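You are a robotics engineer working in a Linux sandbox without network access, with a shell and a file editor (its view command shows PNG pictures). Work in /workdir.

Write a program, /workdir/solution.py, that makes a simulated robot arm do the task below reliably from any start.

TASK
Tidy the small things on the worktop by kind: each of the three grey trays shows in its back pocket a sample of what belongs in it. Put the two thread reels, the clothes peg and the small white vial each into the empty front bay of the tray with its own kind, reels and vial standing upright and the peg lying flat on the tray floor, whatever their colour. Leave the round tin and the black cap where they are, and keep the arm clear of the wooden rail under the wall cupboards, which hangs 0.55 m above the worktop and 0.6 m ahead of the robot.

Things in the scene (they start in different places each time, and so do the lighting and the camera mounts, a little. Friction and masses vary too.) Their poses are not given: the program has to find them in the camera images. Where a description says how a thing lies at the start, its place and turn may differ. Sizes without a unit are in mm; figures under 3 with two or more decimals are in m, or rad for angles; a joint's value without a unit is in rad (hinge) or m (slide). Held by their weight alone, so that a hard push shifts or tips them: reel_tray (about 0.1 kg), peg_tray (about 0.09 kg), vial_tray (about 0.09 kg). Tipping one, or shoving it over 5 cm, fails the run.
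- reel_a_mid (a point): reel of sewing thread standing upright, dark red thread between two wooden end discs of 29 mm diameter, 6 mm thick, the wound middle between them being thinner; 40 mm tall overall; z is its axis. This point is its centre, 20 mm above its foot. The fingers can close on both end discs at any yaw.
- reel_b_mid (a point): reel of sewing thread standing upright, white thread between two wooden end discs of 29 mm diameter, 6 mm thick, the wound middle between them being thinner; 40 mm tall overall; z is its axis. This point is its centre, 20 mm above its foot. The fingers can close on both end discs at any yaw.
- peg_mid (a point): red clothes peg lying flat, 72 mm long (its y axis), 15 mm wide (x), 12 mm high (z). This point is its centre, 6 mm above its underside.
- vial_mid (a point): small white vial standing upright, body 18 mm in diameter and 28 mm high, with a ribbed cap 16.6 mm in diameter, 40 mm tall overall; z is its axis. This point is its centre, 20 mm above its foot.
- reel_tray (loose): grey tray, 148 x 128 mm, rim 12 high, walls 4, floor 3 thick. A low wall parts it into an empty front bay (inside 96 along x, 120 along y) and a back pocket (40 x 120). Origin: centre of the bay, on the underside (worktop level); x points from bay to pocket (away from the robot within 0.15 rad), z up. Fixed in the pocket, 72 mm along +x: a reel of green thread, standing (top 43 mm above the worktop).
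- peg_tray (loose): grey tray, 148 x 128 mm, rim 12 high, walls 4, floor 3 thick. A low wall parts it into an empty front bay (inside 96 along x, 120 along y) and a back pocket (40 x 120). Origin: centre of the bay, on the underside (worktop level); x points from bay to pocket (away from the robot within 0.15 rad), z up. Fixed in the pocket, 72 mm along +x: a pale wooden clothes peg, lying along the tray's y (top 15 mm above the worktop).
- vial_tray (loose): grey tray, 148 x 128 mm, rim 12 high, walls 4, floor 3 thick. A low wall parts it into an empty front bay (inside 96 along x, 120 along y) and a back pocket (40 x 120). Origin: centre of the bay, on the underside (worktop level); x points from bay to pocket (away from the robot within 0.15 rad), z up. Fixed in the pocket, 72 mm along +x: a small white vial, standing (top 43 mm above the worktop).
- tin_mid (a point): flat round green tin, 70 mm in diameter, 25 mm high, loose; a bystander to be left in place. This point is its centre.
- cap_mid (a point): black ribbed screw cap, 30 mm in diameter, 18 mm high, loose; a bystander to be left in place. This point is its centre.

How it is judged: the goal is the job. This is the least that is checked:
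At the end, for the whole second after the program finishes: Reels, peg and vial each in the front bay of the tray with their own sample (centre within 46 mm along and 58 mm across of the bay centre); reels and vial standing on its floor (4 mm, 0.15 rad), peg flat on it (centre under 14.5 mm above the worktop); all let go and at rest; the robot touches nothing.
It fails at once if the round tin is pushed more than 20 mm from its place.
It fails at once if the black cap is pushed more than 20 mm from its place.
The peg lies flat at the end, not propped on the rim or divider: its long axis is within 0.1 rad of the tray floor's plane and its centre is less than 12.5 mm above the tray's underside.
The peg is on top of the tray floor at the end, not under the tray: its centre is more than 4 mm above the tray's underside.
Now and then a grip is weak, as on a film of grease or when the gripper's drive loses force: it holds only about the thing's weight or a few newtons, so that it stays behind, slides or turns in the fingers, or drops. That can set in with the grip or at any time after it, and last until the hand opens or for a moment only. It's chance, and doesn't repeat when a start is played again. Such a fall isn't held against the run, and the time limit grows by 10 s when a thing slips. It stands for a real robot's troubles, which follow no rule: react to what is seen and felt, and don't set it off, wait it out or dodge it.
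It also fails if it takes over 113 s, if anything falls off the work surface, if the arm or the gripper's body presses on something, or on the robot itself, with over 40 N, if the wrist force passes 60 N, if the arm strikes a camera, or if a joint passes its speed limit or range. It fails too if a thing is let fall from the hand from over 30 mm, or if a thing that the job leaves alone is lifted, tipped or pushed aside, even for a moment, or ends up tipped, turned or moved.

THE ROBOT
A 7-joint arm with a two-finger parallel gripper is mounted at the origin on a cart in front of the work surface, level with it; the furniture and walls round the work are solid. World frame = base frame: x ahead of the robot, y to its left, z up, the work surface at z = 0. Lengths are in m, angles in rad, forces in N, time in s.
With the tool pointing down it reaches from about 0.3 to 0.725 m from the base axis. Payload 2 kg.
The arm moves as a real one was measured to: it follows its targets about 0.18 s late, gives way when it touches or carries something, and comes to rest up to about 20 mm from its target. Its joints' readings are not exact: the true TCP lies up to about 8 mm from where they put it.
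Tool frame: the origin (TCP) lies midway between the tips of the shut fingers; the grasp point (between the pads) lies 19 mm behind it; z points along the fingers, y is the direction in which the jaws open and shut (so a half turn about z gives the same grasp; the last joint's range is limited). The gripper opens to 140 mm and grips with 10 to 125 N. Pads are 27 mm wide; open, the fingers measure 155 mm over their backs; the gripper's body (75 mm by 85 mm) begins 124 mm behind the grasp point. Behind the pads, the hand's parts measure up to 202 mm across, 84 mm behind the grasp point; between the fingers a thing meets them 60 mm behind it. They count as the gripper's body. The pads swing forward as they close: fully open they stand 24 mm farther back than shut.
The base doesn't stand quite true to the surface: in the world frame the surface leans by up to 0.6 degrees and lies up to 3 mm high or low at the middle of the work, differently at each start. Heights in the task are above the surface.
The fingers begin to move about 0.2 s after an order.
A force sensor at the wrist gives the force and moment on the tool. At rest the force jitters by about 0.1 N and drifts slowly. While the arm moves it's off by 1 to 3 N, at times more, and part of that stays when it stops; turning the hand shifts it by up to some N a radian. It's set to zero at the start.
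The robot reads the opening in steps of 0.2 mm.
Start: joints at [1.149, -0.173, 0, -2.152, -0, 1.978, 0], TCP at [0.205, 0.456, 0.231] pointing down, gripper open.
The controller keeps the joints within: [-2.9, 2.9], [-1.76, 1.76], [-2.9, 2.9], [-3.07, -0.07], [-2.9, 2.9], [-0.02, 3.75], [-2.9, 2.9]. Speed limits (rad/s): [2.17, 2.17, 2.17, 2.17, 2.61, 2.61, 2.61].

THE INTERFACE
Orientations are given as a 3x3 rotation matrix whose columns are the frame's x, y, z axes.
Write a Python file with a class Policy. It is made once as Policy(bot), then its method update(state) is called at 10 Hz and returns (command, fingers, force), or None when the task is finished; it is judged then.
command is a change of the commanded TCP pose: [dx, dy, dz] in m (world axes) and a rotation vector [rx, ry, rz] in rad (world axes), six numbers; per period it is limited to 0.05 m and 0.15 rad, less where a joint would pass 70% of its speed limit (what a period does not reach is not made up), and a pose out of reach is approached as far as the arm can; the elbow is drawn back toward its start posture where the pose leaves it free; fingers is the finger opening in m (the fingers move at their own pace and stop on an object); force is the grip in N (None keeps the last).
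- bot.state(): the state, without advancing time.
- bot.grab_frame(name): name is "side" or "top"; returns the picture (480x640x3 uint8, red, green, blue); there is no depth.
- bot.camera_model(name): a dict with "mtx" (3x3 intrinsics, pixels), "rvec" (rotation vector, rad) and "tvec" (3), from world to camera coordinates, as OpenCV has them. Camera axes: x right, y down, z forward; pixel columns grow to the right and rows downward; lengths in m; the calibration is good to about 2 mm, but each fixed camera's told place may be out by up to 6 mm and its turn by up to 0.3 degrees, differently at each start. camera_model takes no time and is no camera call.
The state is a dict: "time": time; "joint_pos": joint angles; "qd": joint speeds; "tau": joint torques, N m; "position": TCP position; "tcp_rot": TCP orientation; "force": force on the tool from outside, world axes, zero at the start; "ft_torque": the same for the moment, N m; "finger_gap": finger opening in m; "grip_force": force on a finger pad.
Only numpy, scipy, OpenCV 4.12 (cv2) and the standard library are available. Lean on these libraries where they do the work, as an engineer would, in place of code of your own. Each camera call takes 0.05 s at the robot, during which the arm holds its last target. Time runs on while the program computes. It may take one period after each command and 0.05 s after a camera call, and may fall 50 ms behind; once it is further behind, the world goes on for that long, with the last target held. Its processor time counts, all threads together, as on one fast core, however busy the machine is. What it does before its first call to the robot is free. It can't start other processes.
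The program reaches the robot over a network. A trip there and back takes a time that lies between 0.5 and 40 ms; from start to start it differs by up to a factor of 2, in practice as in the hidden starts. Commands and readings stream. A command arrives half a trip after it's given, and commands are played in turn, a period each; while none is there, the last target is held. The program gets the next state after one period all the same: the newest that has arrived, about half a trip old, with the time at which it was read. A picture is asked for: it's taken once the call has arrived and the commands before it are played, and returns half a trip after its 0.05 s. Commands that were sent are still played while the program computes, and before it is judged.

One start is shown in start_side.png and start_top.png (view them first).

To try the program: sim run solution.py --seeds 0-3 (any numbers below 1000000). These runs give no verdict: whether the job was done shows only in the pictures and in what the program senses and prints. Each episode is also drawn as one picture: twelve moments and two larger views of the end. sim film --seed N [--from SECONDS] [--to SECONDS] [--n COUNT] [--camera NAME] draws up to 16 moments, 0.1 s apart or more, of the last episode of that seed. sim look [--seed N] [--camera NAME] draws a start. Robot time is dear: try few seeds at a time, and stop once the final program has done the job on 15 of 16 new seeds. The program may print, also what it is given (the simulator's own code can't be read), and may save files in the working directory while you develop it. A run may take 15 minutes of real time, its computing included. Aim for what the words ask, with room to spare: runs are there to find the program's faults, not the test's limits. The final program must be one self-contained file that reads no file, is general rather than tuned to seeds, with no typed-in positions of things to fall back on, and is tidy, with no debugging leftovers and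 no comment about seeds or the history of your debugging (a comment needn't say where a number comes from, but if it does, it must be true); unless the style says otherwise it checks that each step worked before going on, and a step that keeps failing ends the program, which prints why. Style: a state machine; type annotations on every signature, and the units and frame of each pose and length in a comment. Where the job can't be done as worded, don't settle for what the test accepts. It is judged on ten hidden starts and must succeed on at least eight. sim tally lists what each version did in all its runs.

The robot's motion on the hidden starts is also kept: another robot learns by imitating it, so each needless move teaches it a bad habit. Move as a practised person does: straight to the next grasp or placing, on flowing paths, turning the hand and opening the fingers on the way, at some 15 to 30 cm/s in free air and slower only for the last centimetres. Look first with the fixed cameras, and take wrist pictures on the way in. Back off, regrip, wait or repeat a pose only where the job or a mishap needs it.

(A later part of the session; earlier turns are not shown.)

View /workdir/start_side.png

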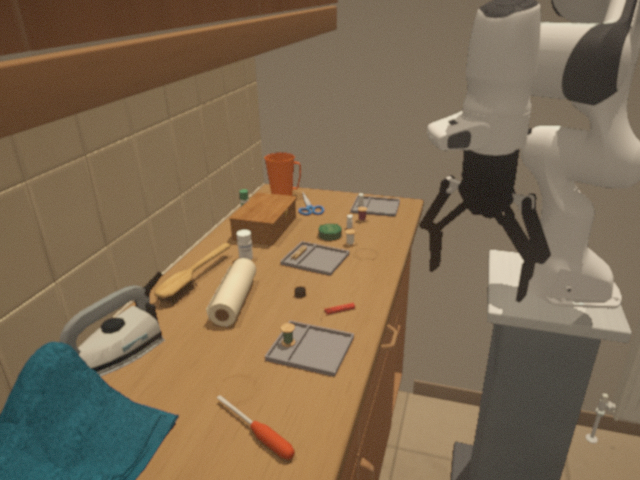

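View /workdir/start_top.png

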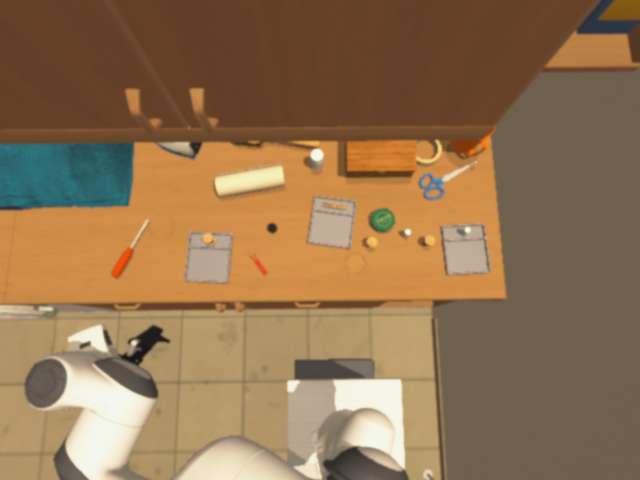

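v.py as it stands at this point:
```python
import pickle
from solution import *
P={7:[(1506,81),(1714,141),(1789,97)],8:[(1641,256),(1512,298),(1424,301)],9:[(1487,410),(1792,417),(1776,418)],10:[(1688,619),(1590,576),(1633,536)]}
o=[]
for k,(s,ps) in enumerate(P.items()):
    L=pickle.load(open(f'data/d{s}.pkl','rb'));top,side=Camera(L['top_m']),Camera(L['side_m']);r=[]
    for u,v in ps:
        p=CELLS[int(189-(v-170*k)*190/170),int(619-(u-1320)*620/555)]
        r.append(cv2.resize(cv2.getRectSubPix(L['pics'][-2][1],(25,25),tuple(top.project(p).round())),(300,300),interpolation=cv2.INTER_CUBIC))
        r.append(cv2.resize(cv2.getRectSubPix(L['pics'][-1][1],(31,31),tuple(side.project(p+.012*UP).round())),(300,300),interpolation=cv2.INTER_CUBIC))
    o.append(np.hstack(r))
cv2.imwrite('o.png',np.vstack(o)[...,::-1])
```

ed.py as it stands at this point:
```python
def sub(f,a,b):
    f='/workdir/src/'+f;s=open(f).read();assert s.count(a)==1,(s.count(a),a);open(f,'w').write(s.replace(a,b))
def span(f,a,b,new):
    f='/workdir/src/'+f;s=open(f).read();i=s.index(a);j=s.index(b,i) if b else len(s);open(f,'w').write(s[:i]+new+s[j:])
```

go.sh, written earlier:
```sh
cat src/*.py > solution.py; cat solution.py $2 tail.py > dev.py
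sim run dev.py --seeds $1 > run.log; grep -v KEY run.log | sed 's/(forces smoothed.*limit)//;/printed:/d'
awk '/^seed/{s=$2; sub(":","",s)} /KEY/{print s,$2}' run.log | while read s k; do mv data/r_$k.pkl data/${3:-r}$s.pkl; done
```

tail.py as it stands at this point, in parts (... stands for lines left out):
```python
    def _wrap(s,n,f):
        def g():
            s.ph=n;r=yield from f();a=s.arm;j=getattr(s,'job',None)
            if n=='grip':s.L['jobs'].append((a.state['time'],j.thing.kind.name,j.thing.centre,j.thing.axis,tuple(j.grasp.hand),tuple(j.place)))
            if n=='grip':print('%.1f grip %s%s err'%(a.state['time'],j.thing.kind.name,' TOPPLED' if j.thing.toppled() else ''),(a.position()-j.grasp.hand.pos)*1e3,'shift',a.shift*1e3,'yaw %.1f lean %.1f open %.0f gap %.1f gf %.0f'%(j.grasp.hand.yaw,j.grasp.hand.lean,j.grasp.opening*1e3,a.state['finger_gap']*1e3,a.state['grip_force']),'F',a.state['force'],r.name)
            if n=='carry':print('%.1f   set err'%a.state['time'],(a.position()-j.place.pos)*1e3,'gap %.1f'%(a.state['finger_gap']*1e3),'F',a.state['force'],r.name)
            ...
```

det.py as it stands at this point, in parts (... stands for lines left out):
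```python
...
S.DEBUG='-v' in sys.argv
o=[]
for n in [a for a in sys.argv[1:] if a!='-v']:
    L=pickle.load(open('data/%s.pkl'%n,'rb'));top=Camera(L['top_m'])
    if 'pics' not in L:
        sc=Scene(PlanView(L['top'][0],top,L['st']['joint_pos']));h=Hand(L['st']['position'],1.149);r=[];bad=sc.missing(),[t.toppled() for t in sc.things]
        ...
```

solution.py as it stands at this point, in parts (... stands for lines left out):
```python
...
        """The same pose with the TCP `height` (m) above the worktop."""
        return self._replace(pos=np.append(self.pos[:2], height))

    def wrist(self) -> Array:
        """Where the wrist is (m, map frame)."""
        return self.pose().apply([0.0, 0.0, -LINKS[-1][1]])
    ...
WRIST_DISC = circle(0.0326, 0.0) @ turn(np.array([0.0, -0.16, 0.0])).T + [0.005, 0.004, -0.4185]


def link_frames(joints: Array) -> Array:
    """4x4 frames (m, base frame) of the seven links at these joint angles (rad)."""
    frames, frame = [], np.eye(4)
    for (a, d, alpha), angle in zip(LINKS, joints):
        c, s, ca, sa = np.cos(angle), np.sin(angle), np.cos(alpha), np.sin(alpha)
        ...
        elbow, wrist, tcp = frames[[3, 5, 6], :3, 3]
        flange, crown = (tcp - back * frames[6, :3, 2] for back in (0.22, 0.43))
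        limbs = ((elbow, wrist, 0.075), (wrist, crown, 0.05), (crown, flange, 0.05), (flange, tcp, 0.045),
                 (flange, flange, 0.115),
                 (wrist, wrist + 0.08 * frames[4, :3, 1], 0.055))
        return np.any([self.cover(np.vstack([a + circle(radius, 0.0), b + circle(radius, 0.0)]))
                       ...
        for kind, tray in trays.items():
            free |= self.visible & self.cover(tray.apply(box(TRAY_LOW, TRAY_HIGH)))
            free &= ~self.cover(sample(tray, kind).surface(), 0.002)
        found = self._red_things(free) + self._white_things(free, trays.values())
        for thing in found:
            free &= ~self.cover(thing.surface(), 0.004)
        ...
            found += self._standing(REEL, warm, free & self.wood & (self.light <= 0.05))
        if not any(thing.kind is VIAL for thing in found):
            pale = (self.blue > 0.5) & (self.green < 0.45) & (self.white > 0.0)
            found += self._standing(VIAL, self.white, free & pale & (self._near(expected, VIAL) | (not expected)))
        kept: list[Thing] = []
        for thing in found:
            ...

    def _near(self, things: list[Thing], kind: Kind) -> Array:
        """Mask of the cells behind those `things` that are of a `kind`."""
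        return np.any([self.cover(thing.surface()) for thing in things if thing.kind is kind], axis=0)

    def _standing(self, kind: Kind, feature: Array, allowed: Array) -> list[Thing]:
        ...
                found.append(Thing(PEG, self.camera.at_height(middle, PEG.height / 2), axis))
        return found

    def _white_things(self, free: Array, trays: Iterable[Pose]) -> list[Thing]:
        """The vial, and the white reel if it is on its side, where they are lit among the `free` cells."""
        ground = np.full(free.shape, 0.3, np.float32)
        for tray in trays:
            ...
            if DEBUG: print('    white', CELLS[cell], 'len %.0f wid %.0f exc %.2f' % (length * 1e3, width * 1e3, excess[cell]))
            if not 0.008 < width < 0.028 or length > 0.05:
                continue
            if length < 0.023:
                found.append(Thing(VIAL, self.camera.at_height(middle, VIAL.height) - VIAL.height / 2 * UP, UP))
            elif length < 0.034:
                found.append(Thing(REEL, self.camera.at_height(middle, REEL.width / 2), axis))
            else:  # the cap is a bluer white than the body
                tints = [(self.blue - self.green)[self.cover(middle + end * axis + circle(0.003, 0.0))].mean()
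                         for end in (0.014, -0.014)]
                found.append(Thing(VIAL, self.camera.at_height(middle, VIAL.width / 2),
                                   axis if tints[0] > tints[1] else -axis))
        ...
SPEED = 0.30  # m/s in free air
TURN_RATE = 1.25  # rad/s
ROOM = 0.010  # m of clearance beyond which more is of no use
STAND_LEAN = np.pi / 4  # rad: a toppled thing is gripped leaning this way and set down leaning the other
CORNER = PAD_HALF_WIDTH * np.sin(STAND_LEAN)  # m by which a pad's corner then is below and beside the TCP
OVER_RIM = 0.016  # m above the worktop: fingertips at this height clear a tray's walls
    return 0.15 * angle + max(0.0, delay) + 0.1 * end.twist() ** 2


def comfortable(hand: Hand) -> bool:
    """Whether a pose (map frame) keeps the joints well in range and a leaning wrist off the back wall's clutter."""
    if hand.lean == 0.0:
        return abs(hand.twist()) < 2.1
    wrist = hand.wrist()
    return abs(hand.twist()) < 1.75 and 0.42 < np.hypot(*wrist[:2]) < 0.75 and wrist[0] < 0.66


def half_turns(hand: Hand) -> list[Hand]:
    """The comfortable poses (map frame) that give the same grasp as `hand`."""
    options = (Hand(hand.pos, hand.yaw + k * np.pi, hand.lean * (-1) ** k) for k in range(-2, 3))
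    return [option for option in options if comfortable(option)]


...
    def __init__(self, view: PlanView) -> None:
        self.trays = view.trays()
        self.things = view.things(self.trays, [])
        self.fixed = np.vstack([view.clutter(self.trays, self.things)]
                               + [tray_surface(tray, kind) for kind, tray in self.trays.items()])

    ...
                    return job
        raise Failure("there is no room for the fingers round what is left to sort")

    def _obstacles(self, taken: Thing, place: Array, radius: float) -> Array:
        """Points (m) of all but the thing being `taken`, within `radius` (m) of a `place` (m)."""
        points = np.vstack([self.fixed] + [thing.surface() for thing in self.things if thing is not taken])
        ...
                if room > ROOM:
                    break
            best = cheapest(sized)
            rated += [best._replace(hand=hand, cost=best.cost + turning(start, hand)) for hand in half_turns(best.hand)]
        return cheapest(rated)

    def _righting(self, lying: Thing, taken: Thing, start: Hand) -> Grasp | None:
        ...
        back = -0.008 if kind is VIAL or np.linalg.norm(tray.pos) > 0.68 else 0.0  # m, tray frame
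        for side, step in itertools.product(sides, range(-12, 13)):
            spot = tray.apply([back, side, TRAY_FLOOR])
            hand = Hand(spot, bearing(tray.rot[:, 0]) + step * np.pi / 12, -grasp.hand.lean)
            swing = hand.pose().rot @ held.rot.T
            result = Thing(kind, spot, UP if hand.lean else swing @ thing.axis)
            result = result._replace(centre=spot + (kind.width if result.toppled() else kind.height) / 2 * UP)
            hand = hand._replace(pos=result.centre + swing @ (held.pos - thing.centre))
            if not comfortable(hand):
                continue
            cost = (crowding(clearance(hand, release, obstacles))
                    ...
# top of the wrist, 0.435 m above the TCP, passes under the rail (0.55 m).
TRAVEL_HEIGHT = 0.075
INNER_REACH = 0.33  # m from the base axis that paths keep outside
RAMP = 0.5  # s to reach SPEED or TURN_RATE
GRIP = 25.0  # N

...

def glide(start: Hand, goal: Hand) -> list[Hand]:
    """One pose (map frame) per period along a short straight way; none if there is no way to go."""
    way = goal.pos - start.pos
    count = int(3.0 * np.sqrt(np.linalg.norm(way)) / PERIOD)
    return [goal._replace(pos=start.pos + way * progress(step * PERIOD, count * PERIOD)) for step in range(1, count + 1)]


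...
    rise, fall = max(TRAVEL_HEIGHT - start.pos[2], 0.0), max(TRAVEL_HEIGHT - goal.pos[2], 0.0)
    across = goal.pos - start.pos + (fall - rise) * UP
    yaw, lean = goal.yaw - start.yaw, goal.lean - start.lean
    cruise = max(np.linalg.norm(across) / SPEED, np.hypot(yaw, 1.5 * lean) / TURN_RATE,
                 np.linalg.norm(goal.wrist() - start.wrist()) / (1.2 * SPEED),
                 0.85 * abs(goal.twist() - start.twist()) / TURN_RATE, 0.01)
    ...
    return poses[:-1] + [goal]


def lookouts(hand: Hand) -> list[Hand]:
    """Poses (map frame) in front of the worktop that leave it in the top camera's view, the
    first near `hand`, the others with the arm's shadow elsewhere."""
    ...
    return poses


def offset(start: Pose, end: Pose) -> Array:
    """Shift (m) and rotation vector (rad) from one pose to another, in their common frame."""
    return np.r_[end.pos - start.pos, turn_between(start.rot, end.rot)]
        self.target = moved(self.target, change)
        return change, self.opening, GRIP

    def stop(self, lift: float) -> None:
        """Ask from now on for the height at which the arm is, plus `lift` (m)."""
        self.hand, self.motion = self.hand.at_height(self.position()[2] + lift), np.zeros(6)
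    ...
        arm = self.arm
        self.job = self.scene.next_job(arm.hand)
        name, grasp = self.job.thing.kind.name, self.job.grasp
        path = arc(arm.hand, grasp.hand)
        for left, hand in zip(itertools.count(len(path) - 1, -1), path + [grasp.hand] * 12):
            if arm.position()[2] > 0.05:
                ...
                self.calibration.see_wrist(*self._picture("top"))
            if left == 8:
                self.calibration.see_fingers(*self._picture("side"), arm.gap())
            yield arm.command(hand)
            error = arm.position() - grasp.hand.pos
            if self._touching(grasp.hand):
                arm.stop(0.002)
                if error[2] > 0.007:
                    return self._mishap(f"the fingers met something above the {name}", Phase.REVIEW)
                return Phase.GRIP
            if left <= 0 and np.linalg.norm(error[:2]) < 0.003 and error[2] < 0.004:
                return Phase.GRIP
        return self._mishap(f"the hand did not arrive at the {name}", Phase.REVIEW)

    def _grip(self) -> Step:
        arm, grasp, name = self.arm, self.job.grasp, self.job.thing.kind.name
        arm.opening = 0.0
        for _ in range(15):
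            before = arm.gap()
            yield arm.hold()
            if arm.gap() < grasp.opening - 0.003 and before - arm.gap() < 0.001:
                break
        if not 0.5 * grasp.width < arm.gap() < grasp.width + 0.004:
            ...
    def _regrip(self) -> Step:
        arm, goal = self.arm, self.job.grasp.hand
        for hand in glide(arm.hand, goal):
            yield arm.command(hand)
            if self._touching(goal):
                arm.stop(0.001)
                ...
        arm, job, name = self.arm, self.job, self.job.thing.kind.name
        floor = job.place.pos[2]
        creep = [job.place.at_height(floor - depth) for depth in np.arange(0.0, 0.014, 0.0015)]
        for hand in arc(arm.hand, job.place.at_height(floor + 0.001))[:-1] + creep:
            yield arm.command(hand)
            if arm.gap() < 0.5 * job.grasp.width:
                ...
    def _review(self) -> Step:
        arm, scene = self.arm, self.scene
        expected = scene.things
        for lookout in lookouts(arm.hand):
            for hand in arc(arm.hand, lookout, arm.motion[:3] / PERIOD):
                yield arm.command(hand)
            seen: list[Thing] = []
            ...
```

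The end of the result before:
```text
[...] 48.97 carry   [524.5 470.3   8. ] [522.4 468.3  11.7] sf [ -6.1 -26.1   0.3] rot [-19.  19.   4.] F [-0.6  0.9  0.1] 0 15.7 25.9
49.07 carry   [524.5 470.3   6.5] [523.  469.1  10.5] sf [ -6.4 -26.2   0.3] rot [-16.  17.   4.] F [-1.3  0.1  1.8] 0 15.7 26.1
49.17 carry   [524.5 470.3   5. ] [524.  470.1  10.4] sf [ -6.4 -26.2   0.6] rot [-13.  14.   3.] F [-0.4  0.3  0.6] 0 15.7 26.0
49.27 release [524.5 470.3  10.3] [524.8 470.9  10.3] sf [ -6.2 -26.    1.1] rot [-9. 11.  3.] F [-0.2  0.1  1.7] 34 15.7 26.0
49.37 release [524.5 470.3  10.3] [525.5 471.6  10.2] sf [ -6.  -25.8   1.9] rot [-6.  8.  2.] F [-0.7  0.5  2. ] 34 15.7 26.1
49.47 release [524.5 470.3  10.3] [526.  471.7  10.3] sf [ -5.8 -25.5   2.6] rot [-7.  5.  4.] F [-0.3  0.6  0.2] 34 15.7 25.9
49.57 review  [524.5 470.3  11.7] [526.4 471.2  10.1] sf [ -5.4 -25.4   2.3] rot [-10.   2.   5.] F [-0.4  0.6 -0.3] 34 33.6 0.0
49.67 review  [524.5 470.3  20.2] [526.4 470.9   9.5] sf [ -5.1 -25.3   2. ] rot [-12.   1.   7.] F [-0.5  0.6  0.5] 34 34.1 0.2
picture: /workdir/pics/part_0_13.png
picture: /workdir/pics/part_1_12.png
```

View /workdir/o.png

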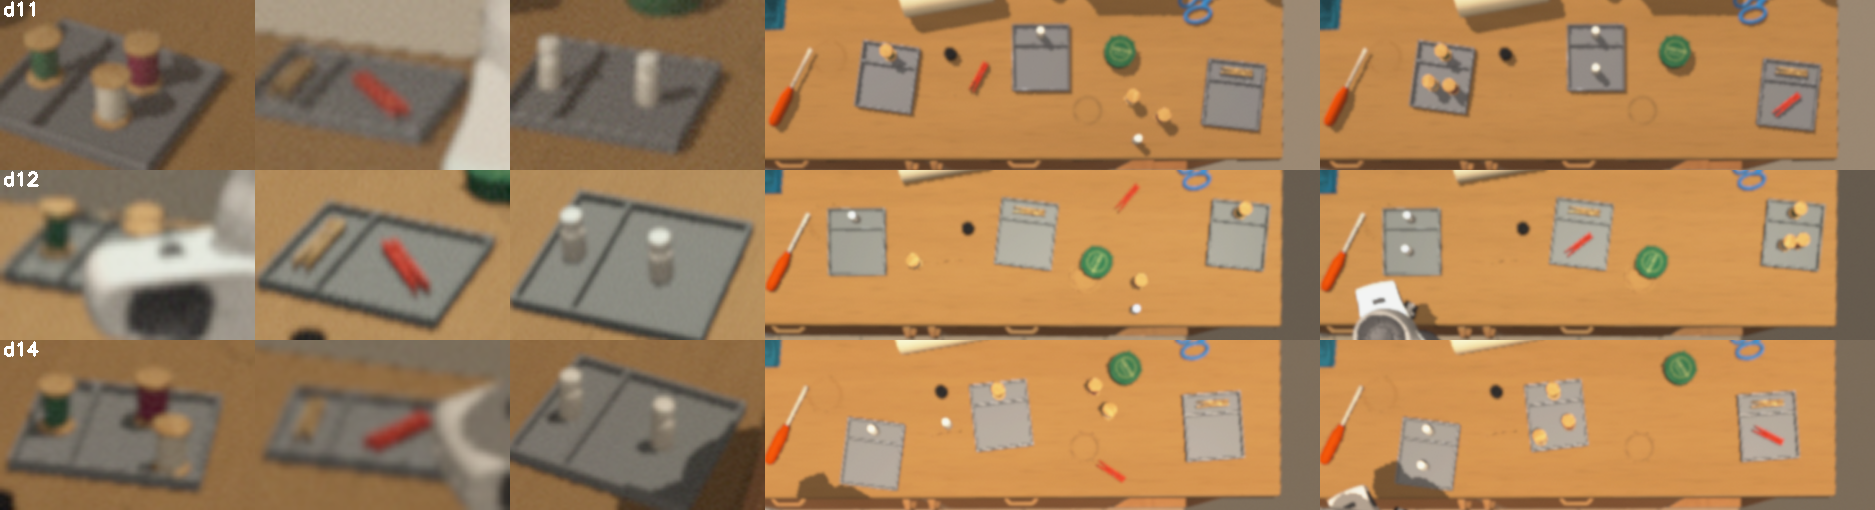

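View /workdir/pics/part_0_13.png

View /workdir/pics/part_1_12.png

```bash
cd /workdir; cat > v.py <<'E'
import pickle
from solution import *
log,pics,ms,mt=pickle.load(open('data/mot.pkl','rb'))
L=[(pics[i][0],pics[i][k],Camera(m)) for i in(0,1,3,4,10,11) for k,m in((1,ms),(2,mt))]
o=[]
for st,im,c in L:
    P=tool_pose(st['joint_pos']);u=c.project(P.apply([0,0,-.24])).round();v=cv2.resize(cv2.getRectSubPix(im,(181,181),tuple(u)),None,fx=2.5,fy=2.5,interpolation=2)
    f=lambda p:((c.project(P.apply(p))-u+90.5)*2.5).astype('i4')
    cv2.line(v,f([0,0,-.23]),f([.1,0,-.23]),(255,0,0));cv2.line(v,f([0,0,-.23]),f([0,.1,-.23]),(0,255,0));cv2.polylines(v,[cv2.convexHull(f(box((.03,-.045,-.26),(.11,.045,-.21))))],True,(0,0,255));o.append(v)
cv2.imwrite('o.png',np.vstack([np.hstack(o[i:i+4]) for i in(0,4,8)])[...,::-1])
for s in range(0,32,3):
    d=pickle.load(open(f'data/s{s}.pkl','rb'));v=PlanView(d['top'][0],Camera(d['top_m']),d['st']['joint_pos']);print(CELLS[v.visible].min(0))
E
python3 v.py
```

View /workdir/o.png

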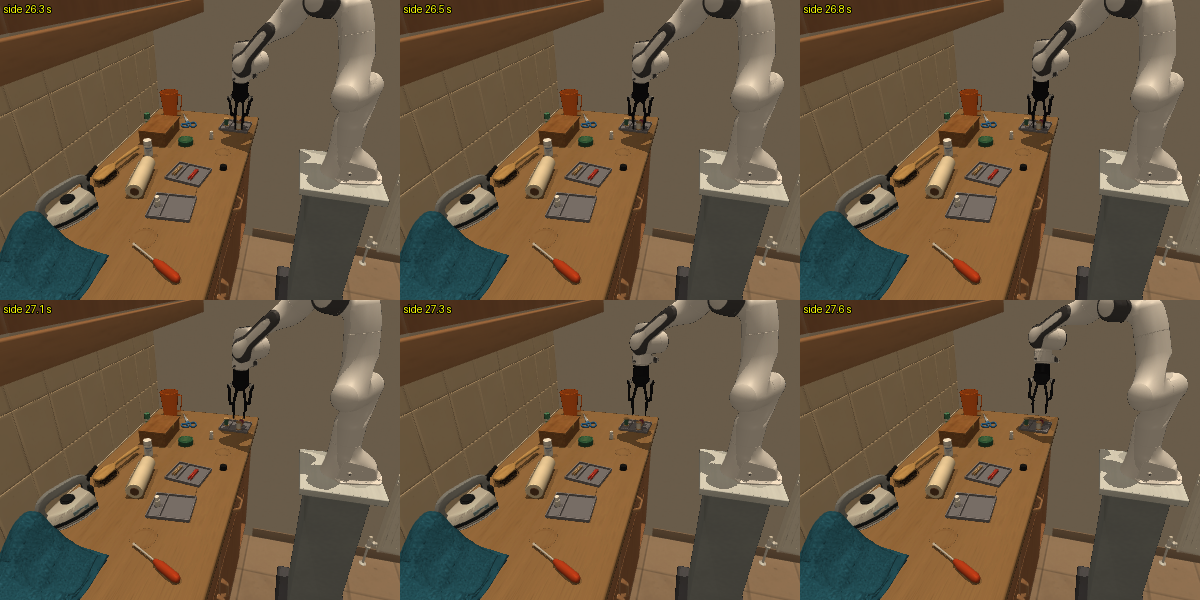

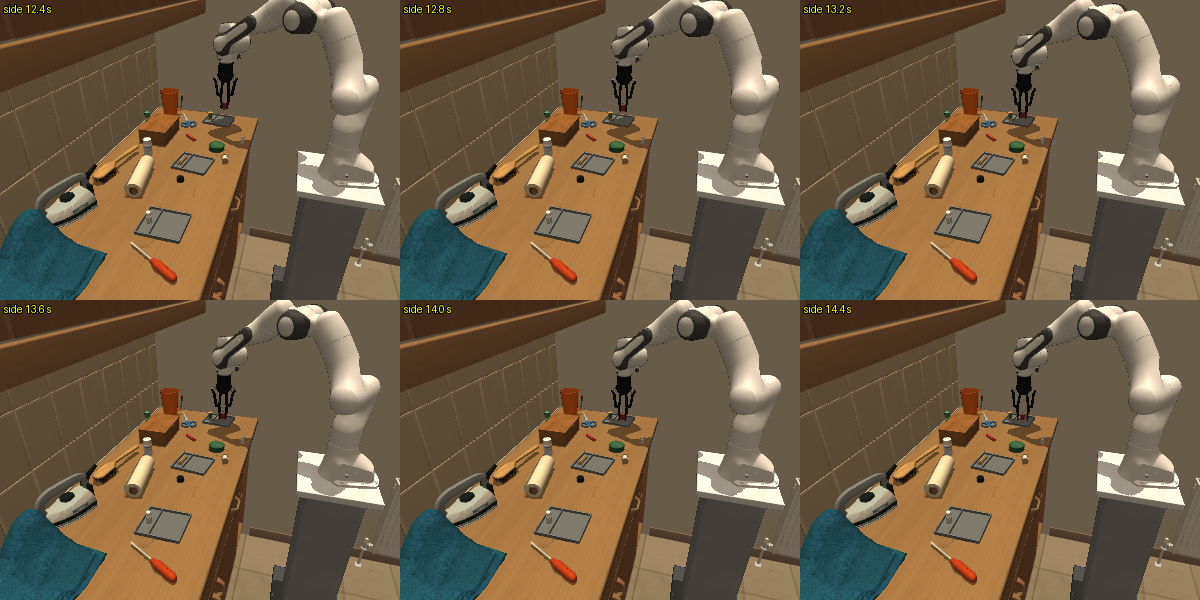

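```text
[ 0.38  -0.472  0.   ]
[ 0.376 -0.476  0.   ]
[ 0.378 -0.476  0.   ]
[ 0.384 -0.47   0.   ]
[ 0.376 -0.47   0.   ]
[ 0.376 -0.466  0.   ]
[ 0.378 -0.464  0.   ]
[ 0.382 -0.47   0.   ]
[ 0.372 -0.462  0.   ]
[ 0.38  -0.474  0.   ]
[ 0.37  -0.474  0.   ]
```

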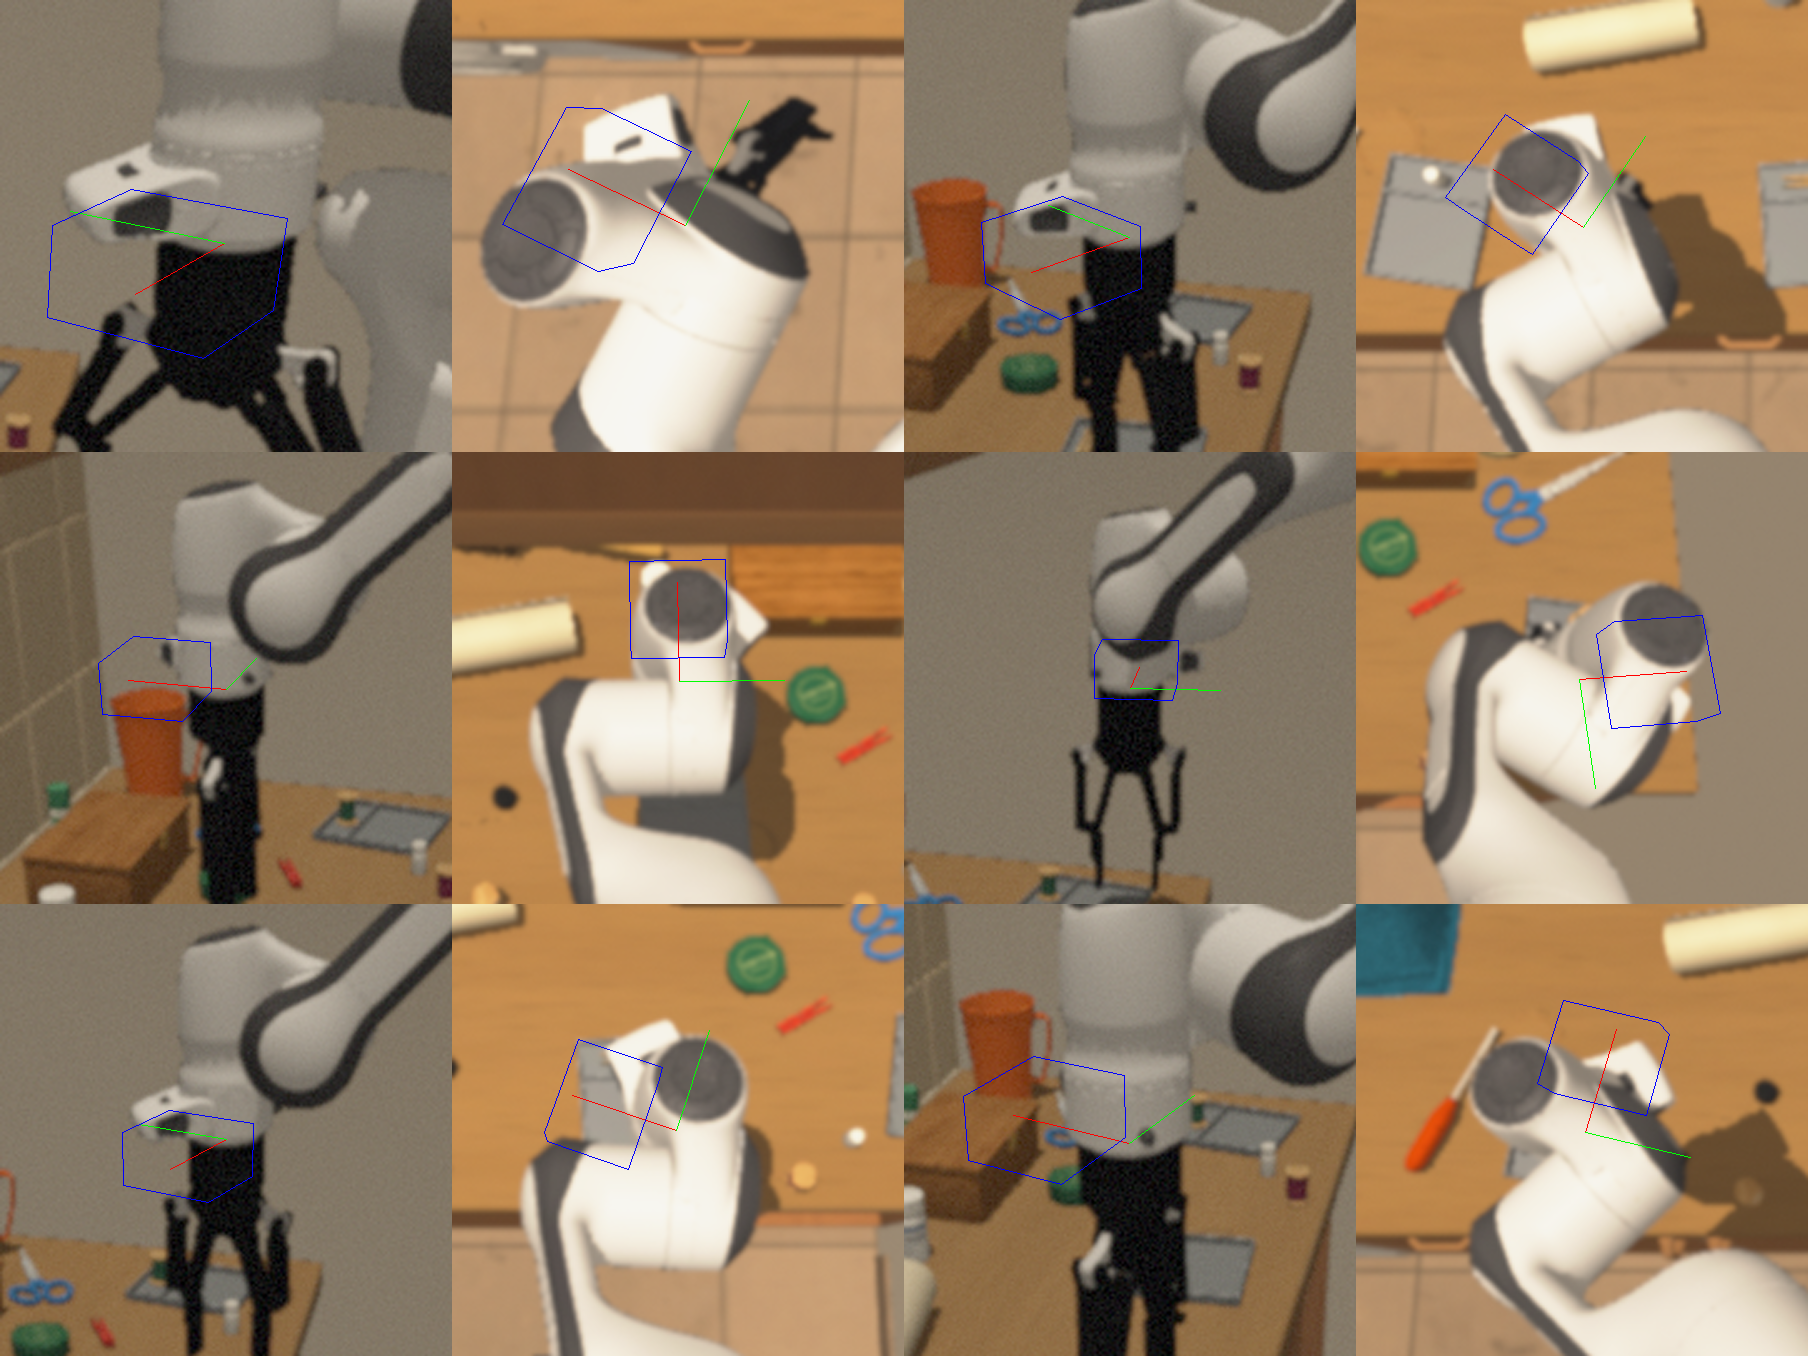

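```bash
cd /workdir; python3 - <<'E'
from ed import *
sub('b_see.py','(flange, flange, 0.115)','(flange, flange, 0.1)')
sub('b_see.py','self._white_things(free, trays.values())','self._white_things(free, trays.values(), vial_place)')
sub('b_see.py','''        found = self._red_things''','''        vial_place = self._near(expected, VIAL) if expected else self.visible
        found = self._red_things''')
sub('b_see.py','free & pale & (self._near(expected, VIAL) | (not expected)))','free & pale & vial_place)')
sub('b_see.py','''        return np.any([self.cover(thing.surface()) for thing in things if thing.kind is kind], axis=0)''','''        mask = np.zeros_like(self.visible)
        for thing in things:
            if thing.kind is kind:
                mask |= self.cover(thing.surface())
        return mask''')
sub('b_see.py','trays: Iterable[Pose]) -> list[Thing]:\n        """The vial, and the white reel if it is on its side, where they are lit among the `free` cells."""','trays: Iterable[Pose], vial_place: Array) -> list[Thing]:\n        """The vial, and the white reel if it is on its side, where they are lit among the `free` cells.\n        In the cells of `vial_place`, a patch as long as a reel\'s thread is the vial with its side lit."""')
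sub('b_see.py','length < 0.023','length < 0.021')
span('b_see.py','            elif length < 0.034:','                tints','''            elif length < 0.034:
                if not vial_place[cell]:
                    found.append(Thing(REEL, self.camera.at_height(middle, REEL.width / 2), axis))
            else:  # the cap is a bluer white than the body
''')
# wall
sub('a_geom.py','''

def link_frames''','''# Outermost points (m, tool frame) of the wrist, of the handle on the last link and of the fingers' knuckles.
HAND_OUTLINE = np.vstack([circle(0.048, -0.23), circle(0.048, -0.435), circle(0.092, -0.26)[1:6],
                          box((-0.02, -0.07, -0.17), (0.02, 0.07, -0.07))])


def link_frames''')
sub('a_geom.py','''    def wrist(self)''','''    def toward(self, other: Hand, share: float) -> Hand:
        """The pose a `share` of the way to another (map frame)."""
        return Hand(*(mine + share * (theirs - mine) for mine, theirs in zip(self, other)))

    def wrist(self)''')
span('d_plan.py','def comfortable','def half_turns','''def comfortable(hand: Hand) -> bool:
    """Whether a pose (map frame) keeps the joints well in range, and a leaning wrist bent and
    short of the clutter at the back of the worktop."""
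    if hand.lean == 0.0:
        return abs(hand.twist()) < 2.25
    wrist = hand.wrist()[:2]
    reach = np.linalg.norm(wrist)
    inward = (hand.pos[:2] - wrist) @ wrist / reach
    return abs(hand.twist()) < 1.75 and 0.42 < reach < 0.75 and inward < 0.11 and wrist[0] < 0.66


''')
sub('d_plan.py','STAND_LEAN = ','WALL_ROOM = 0.02  # m that the hand and wrist keep from the side wall\nSTAND_LEAN = ')
sub('d_plan.py','''        self.fixed = np''','''        self.wall = float(CELLS[view.visible][:, 1].min())  # m: y of the wall at the worktop's right end
        self.fixed = np''')
sub('d_plan.py','''    def _obstacles(''','''    def lookouts(self, start: Hand) -> Iterable[Hand]:
        """Poses (map frame) in front of the worktop that leave it in the top camera's view, the
        first near `start`, the others with the arm's shadow elsewhere."""
        side = np.copysign(1.0, start.pos[1])
        for y in (side * max(abs(start.pos[1]), 0.22), -side * 0.45, side * 0.55):
            place = np.array([0.25, max(y, self.wall + 0.14), 0.09])
            yield Hand(place, float(np.clip(start.yaw, bearing(place) - 2.3, bearing(place) + 2.3)))

    def _passable(self, start: Hand, end: Hand) -> bool:
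        """Whether the hand stays off the side wall on its way between two poses (map frame)."""
        if min(start.pos[1], end.pos[1]) > self.wall + (0.4 if start.lean or end.lean else 0.12):
            return True
        rooms = [start.toward(end, share).pose().apply(HAND_OUTLINE)[:, 1].min() - self.wall
                 for share in np.linspace(0.0, 1.0, 9)]
        return min(rooms[1:]) >= min(rooms[0], WALL_ROOM)

    def _obstacles(''')
sub('d_plan.py','''            rated += [best._replace(hand=hand, cost=best.cost + turning(start, hand)) for hand in half_turns(best.hand)]''','''            rated += [best._replace(hand=hand, cost=best.cost + turning(start, hand))
                      for hand in half_turns(best.hand) if self._passable(start, hand)]''')
sub('d_plan.py','if not comfortable(hand):','if not (comfortable(hand) and self._passable(grasp.hand, hand)):')
sub('d_plan.py','''            hand = Hand(spot, bearing''','''            spot[1] = max(spot[1], self.wall + WALL_ROOM + 0.052)  # room for the wrist
            hand = Hand(spot, bearing''')
span('e_arm.py','def lookouts','def offset','')
sub('f_pol.py','in lookouts(','in scene.lookouts(')
sub('e_arm.py','''[goal._replace(pos=start.pos + way * progress(step * PERIOD, count * PERIOD)) for''','''[start.toward(goal, progress(step * PERIOD, count * PERIOD)) for''')
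sub('e_arm.py','''    way = goal.pos - start.pos
    count = int(3.0 * np.sqrt(np.linalg.norm(way)) / PERIOD)''','''    count = int(3.0 * np.sqrt(np.linalg.norm(goal.pos - start.pos)) / PERIOD)''')
sub('e_arm.py','''    def stop(self''','''    def paced(self, path: list[Hand]) -> Iterable[Hand]:
        """The poses of a path (map frame), with more put in between where a joint would turn too fast."""
        done = -1.0  # how far along the path, in its own periods
        start = self.hand
        while done < len(path) - 1:
            index = int(done + 1)
            motion = offset((path[index - 1] if index else start).pose(), path[index].pose())
            rates = jacobian(link_frames(self.state["joint_pos"]), self.state["position"])
            haste = np.abs(np.linalg.pinv(rates) @ motion).max() / (JOINT_RATE * PERIOD)
            done = min(done + 1.0 / max(1.0, haste), len(path) - 1)
            index = int(np.ceil(done))
            yield path[index].toward(path[index - 1] if index else start, index - done)

    def stop(self''')
sub('e_arm.py','RAMP = 0.5','JOINT_RATE = 1.45  # rad/s\nRAMP = 0.5')
sub('e_arm.py','np.hypot(yaw, 1.5 * lean) / TURN_RATE','(abs(yaw) + 1.8 * abs(lean)) / TURN_RATE')
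sub('f_pol.py','in arc(arm.hand, lookout, arm.motion[:3] / PERIOD):','in arm.paced(arc(arm.hand, lookout, arm.motion[:3] / PERIOD)):')
sub('f_pol.py','in arc(arm.hand, job.place.at_height(floor + 0.001))[:-1] + creep:','in arm.paced(arc(arm.hand, job.place.at_height(floor + 0.001))[:-1] + creep):')
span('f_pol.py','        path = arc(arm.hand, grasp.hand)','            yield arm.command(hand)\n            error','''        cameras = ["top", "side"]  # one picture of the hand from each as it starts down
        for hand in arm.paced(arc(arm.hand, grasp.hand) + [grasp.hand] * 12):
            if arm.position()[2] > 0.05:
                arm.opening = grasp.opening
            if cameras and arm.motion[2] < 0.0 and np.linalg.norm((arm.hand.pos - grasp.hand.pos)[:2]) < 0.002:
                if cameras.pop(0) == "top":
                    self.calibration.see_wrist(*self._picture("top"))
                else:
                    self.calibration.see_fingers(*self._picture("side"), arm.gap())
''')
sub('f_pol.py','if left <= 0 and np','if hand.pos[2] < grasp.hand.pos[2] + 0.0003 and np')
sub('f_pol.py','''        arm.opening = 0.0
''','''        opening, arm.opening = arm.opening, 0.0
''')
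sub('f_pol.py','arm.gap() < grasp.opening - 0.003 and before - arm.gap() < 0.001','arm.gap() < opening - 0.003 and abs(before - arm.gap()) < 0.001')
s=open('tail.py').read()
s=s.replace("            if n=='grip':s.L","            if n in('grip','carry','reach') and j.grasp.hand.lean:s.ph='x'+n;s._picture('side')\n            if n=='grip':s.L")
s=s.replace("        return c\n","        elif len(s.L['ticks'])%50==0:_pk.dump(s.L['ticks'],open('/workdir/data/last.pkl','wb')) if 0 else 0\n        return c\n") if 0 else s
open('tail.py','w').write(s)
E
cat > zoom.py <<'E'
import pickle,sys
from solution import *
o=[]
for n in sys.argv[1:]:
    L=pickle.load(open('data/%s.pkl'%n,'rb'));c=Camera(L['side_m'])
    for cam,im,st,ph in L['pics']:
        if ph[0]=='x':
            v=cv2.resize(cv2.getRectSubPix(im,(50,50),tuple(c.project(st['position']).round())),(300,300),interpolation=2);cv2.putText(v,'%s %s %.1f'%(n,ph,st['time']),(3,15),0,.5,(255,255,255));o.append(v)
o+=[o[0]*0]*(-len(o)%6);cv2.imwrite('z.png',np.vstack([np.hstack(o[i:i+6]) for i in range(0,len(o),6)])[...,::-1])
E
cat src/*.py > solution.py; python3 det.py s0 s1 s7 s12 s13 s25 s31 && bash go.sh 11-13 x_drop.py d | grep -v drawn; python3 zoom.py d11 d12 d13
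```

View /workdir/z.png

```text
s0  reel o57 r99 z4 y1.0>-1.5 c0.6 t46 | peg o43 r13 z4 y-1.1>-0.7 c0.1 t21 | reel o57 r52 z4 y-0.8>-2.0 c0.6 t45 | vial o46 r31 z6 y-1.6>0.1 c0.3 t42
s1  reel o57 r51 z4 y1.0>1.4 c0.2 t40 | reel o57 r44 z4 y1.0>1.4 c0.8 t47 | peg o43 r99 z4 y1.9>1.0 c0.4 t23 | vial o46 r21 z6 y0.5>0.5 c0.0 t38
s7  vial o46 r13 z6 y0.5>0.5 c0.0 t25 | reel o57 r99 z4 y0.3>-1.4 c0.8 t37 | peg o43 r57 z4 y-1.5>-0.7 c0.2 t23 | reel o57 r99 z4 y-0.5>1.0 c0.9 t42
s12  reel o57 r37 z4 y1.0>1.2 c0.3 t37 | reel o57 r26 z4 y0.5>1.2 c1.3 t41 | peg o43 r99 z4 y-0.7>-0.9 c0.1 t29 | vial o46 r99 z6 y-0.8>0.0 c0.2 t26
s13  peg o43 r99 z4 y2.2>1.4 c0.2 t22 | reel o57 r99 z4 y0.8>1.2 c0.4 t38 | reel o57 r27 z4 y0.8>1.2 c0.4 t42 | vial o46 r99 z6 y0.5>0.6 c0.0 t26
s25  reel o57 r33 z4 y0.3>1.3 c0.5 t48 | reel o57 r9 z4 y0.8>-1.3 c1.8 t58 | peg o43 r99 z4 y-1.2>-0.7 c0.1 t24 | vial o46 r99 z6 y-0.3>-0.1 c0.1 t26
s31  reel o57 r36 z4 y1.0>-1.0 c0.9 t41 | peg o43 r37 z4 y-0.4>-0.9 c0.2 t18 | reel o57 r39 z4 y-0.8>1.0 c1.5 t35 | vial o46 r23 z6 y0.3>0.4 c0.0 t50
seed 11: ran (57.88 s, 0.35 s of it while the program computed)
  peaks : {'wrist_N': 18.14, 'joint_speed': 0.69}
    4.3 grip vial err [-1.  -0.4 -1.7] shift [ 9.8 -1.6 -0.6] yaw 0.5 lean 0.0 open 46 gap 16.5 gf 27 F [-0.5 -0.   0. ] CARRY
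    7.2   set err [ 0.3 -0.2 -0.6] gap 16.5 F [-1.2  0.   2.8] RELEASE
    10.4 grip reel err [ 0.1 -0.1 -0.6] shift [10.2 -2.6 -0.3] yaw 0.5 lean 0.0 open 57 gap 25.7 gf 24 F [-1.3  0.4  2.9] CARRY
    INJECT drop reel 27
    13.5   set err [ 0.2  0.8 36.4] gap 31.1 F [-1.4 -0.8  8.8] RELEASE
    13.9 s: the reel came to rest at an unexpected height.
    15.9 s: still to be sorted: peg and reel and reel.
    15.9 review [('peg', '', [-6.0, 568.0]), ('vial', '', [-7.0, 1.0]), ('reel', 'lying', [-5.0, 36.0]), ('reel', '', [27.0, -616.0])] REACH
    19.2 grip peg err [-0.   0.4 -0.8] shift [13.  -1.   0.2] yaw -0.5 lean -0.0 open 43 gap 13.2 gf 26 F [-1.1  0.7  2.7] CARRY
    INJECT drop peg 5
    20.2 s: the peg slipped out.
    20.2   set err [ 53.7 483.6  70. ] gap 0.3 F [0.9 0.5 1.3] REVIEW
    22.2 s: still to be sorted: peg and reel and reel.
    22.2 review [('peg', '', [-15.0, 520.0]), ('vial', '', [-7.0, 1.0]), ('reel', 'lying', [-5.0, 36.0]), ('reel', '', [27.0, -616.0])] REACH
    25.0 grip peg err [-0.  -0.3 -1. ] shift [12.8 -1.1  0.5] yaw -0.7 lean -0.0 open 29 gap 13.3 gf 25 F [-0.7  0.8 -0.3] CARRY
    28.4   set err [-0.7  0.1  0.9] gap 13.3 F [-1.5  1.8  3.4] RELEASE
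    31.4 grip reel err [ 0.  -0.2 -0.3] shift [10.3 -0.9  0.5] yaw -0.8 lean -0.0 open 57 gap 25.7 gf 24 F [-1.2  0.7  2.1] CARRY
    35.2   set err [ 0.3 -0.2 -1.4] gap 25.7 F [-0.7 -0.5  4.3] RELEASE
    37.7 grip reel TOPPLED err [-0.6  0.1 -0.2] shift [14.2  2.6  1.6] yaw 1.1 lean -0.0 open 54 gap 38.8 gf 27 F [-0.4 -0.3  3.6] CARRY
    39.7   set err [ 0.6 -1.5 -0.2] gap 38.8 F [-0.9 -0.9  2.8] RELEASE
    40.0 s: the reel had to be moved before it can be stood up.
    42.1 s: still to be sorted: reel.
    42.1 review [('peg', '', [1.0, 0.0]), ('vial', '', [-7.0, 1.0]), ('reel', 'lying', [2.0, 26.0]), ('reel', '', [1.0, -27.0])] REACH
    46.5 grip reel TOPPLED err [-0.6  0.4 -0.2] shift [10.8  5.   1.1] yaw -0.2 lean -0.8 open 43 gap 22.5 gf 20 F [-2.  -1.2  3.4] CARRY
    46.6 s: the grip on the reel is weak.
    46.7   set err [-1.5  3.4 -9.1] gap 24.0 F [-1.7  0.8 -0.3] REGRIP
    47.6 grip reel TOPPLED err [ 0.6  0.7 -0.4] shift [10.8  5.   1.1] yaw -0.2 lean -0.8 open 43 gap 22.1 gf 23 F [-2.1  0.7 -0.8] CARRY
    54.0   set err [-1.  -1.7 -0.1] gap 22.1 F [-1.   1.9  4. ] RELEASE
    56.4 review [('peg', '', [1.0, 0.0]), ('vial', '', [-7.0, 1.0]), ('reel', '', [1.0, -27.0]), ('reel', '', [6.0, 30.0])] DONE
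    Done: every thing was seen in its bay.
    q [-0.5 -0.5 -0.6 -2.9 -1.3  1.5 -1.2] [ 1.2  1.   0.3 -0.9  0.1  2.9  2.2]
seed 12: ran (50.22 s, 0.33 s of it while the program computed)
  peaks : {'wrist_N': 5.24, 'joint_speed': 0.66}
    3.4 grip reel err [-0.3  0.1 -1.2] shift [ 4.3 -5.1  3.8] yaw 1.0 lean 0.0 open 57 gap 25.9 gf 24 F [-1.2 -0.3  3.8] CARRY
    INJECT drop reel 17
    5.6 s: the reel slipped out.
    5.6   set err [-15.5 252.   70.5] gap 8.6 F [-0.7  1.   0.1] REVIEW
    7.5 s: still to be sorted: peg and vial and reel and reel.
    7.5 review [('peg', '', [133.0, -215.0]), ('vial', '', [-130.0, -618.0]), ('reel', 'lying', [-124.0, 390.0]), ('reel', '', [-102.0, 210.0])] REACH
    10.2 grip reel err [-0.1  2.  -1.6] shift [ 2.5 -5.6  4.1] yaw 0.5 lean 0.0 open 57 gap 25.7 gf 24 F [-0.6  1.2  2.2] CARRY
    13.4   set err [-0.4 -0.8  0.5] gap 25.7 F [-0.6  1.   3.2] RELEASE
    16.7 grip peg err [ 0.5  0.6 -0.7] shift [ 2.7 -6.4  4.8] yaw -0.7 lean -0.0 open 43 gap 13.3 gf 26 F [0.5 0.6 1. ] CARRY
    19.8   set err [ 0.5  0.4 -2.7] gap 13.3 F [-0.3  1.   3.3] RELEASE
    23.8 grip reel TOPPLED err [ 0.3  0.6 -0.5] shift [ 0.1 -5.3  3.2] yaw -1.3 lean 0.8 open 49 gap 24.5 gf 24 F [ 0.8  0.8 -0.2] CARRY
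    28.4   set err [ 1.1 -0.5  0.6] gap 24.5 F [-0.1  0.7  3.3] RELEASE
    32.5 grip vial err [ 0.1 -0.9  0. ] shift [ 1.  -4.8  3.9] yaw -1.0 lean -0.0 open 46 gap 16.5 gf 26 F [0.4 0.3 1.2] CARRY
    INJECT drop vial 8
    33.8 s: the vial slipped out.
    33.8   set err [ -92.3 -447.6   69.2] gap 0.6 F [ 1.5 -1.3  1.1] REVIEW
    35.5 s: still to be sorted: vial.
    35.5 review [('peg', '', [4.0, -3.0]), ('vial', 'lying', [-82.0, -438.0]), ('reel', '', [-2.0, 30.0]), ('reel', '', [-9.0, -30.0])] REACH
    39.9 grip vial TOPPLED err [-0.1 -0.1 -0.3] shift [ 3.3 -6.4  4. ] yaw 1.1 lean 0.8 open 38 gap 15.9 gf 26 F [-0.7  0.4  0.3] CARRY
    40.1 s: the grip on the vial is weak.
    40.1   set err [ -75.9 -439.1   -5.2] gap 18.2 F [-0.7  0.5 -1.1] REGRIP
    41.0 grip vial TOPPLED err [-0.6 -0.5 -1.8] shift [ 3.3 -6.4  4. ] yaw 1.1 lean 0.8 open 38 gap 16.0 gf 26 F [-0.7  0.9  0.3] CARRY
    46.1   set err [ 1.7  2.  -4.4] gap 16.0 F [-0.7 -1.   3.5] RELEASE
    48.7 review [('peg', '', [4.0, -3.0]), ('vial', '', [-3.0, 2.0]), ('reel', '', [-2.0, 29.0]), ('reel', '', [-9.0, -30.0])] DONE
    Done: every thing was seen in its bay.
    q [-0.5 -0.6 -0.3 -2.9 -1.1  1.7 -2.2] [ 1.1  0.6  0.3 -1.7  1.2  2.7  2.2]
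seed 13: ran (50.46 s, 1.03 s of it while the program computed)
  peaks : {'wrist_N': 4.12, 'joint_speed': 0.57}
    3.2 grip peg err [-0.1  0.1 -0.6] shift [-0.6 -4.6  2. ] yaw 2.2 lean 0.0 open 43 gap 13.3 gf 26 F [ 0.6 -1.2  3.2] CARRY
    5.7   set err [-0.1 -0.3 -1. ] gap 13.3 F [-0.2 -0.7  2.8] RELEASE
    8.7 grip reel err [ 0.1 -0.3 -0.4] shift [-2.  -5.5  1. ] yaw 0.8 lean 0.0 open 57 gap 25.6 gf 24 F [0.  0.4 4.6] CARRY
    INJECT drop reel 8
    10.0 s: the reel slipped out.
    10.0   set err [ 42.8 150.4  69.4] gap 8.6 F [-0.5  1.  -0.1] REVIEW
    11.7 s: still to be sorted: reel and vial and reel.
    11.7 review [('reel', 'lying', [98.0, 209.0]), ('peg', '', [0.0, -0.0]), ('vial', '', [-37.0, -534.0]), ('reel', '', [57.0, 125.0])] REACH
    15.3 grip reel TOPPLED err [-0.4  0.1 -1. ] shift [-2.2 -4.5  0.9] yaw -0.6 lean -0.0 open 57 gap 25.0 gf 24 F [1.2 1.5 2.6] CARRY
    18.1   set err [ 0.  -0.5 -0.6] gap 25.0 F [2.3 0.1 2.3] RELEASE
    18.4 s: the reel had to be moved before it can be stood up.
    20.2 s: still to be sorted: reel and vial and reel.
    20.2 review [('reel', 'lying', [1.0, -27.0]), ('peg', '', [0.0, -0.0]), ('vial', '', [-36.0, -534.0]), ('reel', '', [57.0, 125.0])] REACH
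    23.2 grip reel err [-0.   0.7 -1. ] shift [-2.2 -3.8  1.4] yaw -1.0 lean -0.0 open 57 gap 26.1 gf 24 F [2.1 1.4 2.6] CARRY
    25.7   set err [ 0.6  0.3 -0.8] gap 26.1 F [2.8 0.7 2.5] RELEASE
    28.8 s: the fingers did not close on the reel.
    28.8 grip reel TOPPLED err [-0.3  0.1 -0.5] shift [-2.7 -4.4  1.7] yaw -1.6 lean -0.0 open 57 gap 54.0 gf 0 F [2.6 0.1 0.2] REVIEW
    30.6 s: still to be sorted: reel and vial.
    30.6 review [('reel', 'lying', [0.0, -29.0]), ('peg', '', [0.0, -1.0]), ('vial', '', [-36.0, -534.0]), ('reel', '', [1.0, 27.0])] REACH
    33.9 s: the fingers did not close on the reel.
    33.9 grip reel TOPPLED err [-0.2  0.3 -1.3] shift [-2.6 -4.3  2.2] yaw -1.6 lean -0.0 open 57 gap 54.0 gf 0 F [3.1 0.4 0.3] REVIEW
    35.7 s: still to be sorted: reel and vial.
    35.7 review [('reel', 'lying', [1.0, -30.0]), ('peg', '', [0.0, -1.0]), ('vial', '', [-36.0, -534.0]), ('reel', '', [1.0, 27.0])] REACH
    38.9 s: the fingers did not close on the reel.
    38.9 grip reel TOPPLED err [-0.1  0.5 -1.3] shift [-2.6 -4.3  2.6] yaw -1.5 lean -0.0 open 57 gap 54.0 gf 0 F [ 2.8  0.3 -0.3] REVIEW
    40.7 s: still to be sorted: reel and vial.
    40.7 review [('reel', 'lying', [0.0, -31.0]), ('peg', '', [0.0, -1.0]), ('vial', '', [-36.0, -534.0]), ('reel', '', [1.0, 27.0])] REACH
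    43.9 s: the fingers did not close on the reel.
    43.9 grip reel TOPPLED err [-0.   0.4 -1.3] shift [-2.6 -4.3  2.9] yaw -1.5 lean -0.0 open 57 gap 54.0 gf 0 F [ 2.6  0.4 -0.2] REVIEW
    45.7 s: still to be sorted: reel and vial.
    45.7 review [('reel', 'lying', [-0.0, -32.0]), ('peg', '', [0.0, -0.0]), ('vial', '', [-36.0, -534.0]), ('reel', '', [1.0, 27.0])] REACH
    Stopped in GRIP: the fingers did not close on the reel, 5 times.
    q [-0.8 -0.5 -0.3 -2.9 -0.2  2.  -1.7] [ 1.1  0.4  0.1 -2.1  0.1  2.5  1. ]
3 run
```

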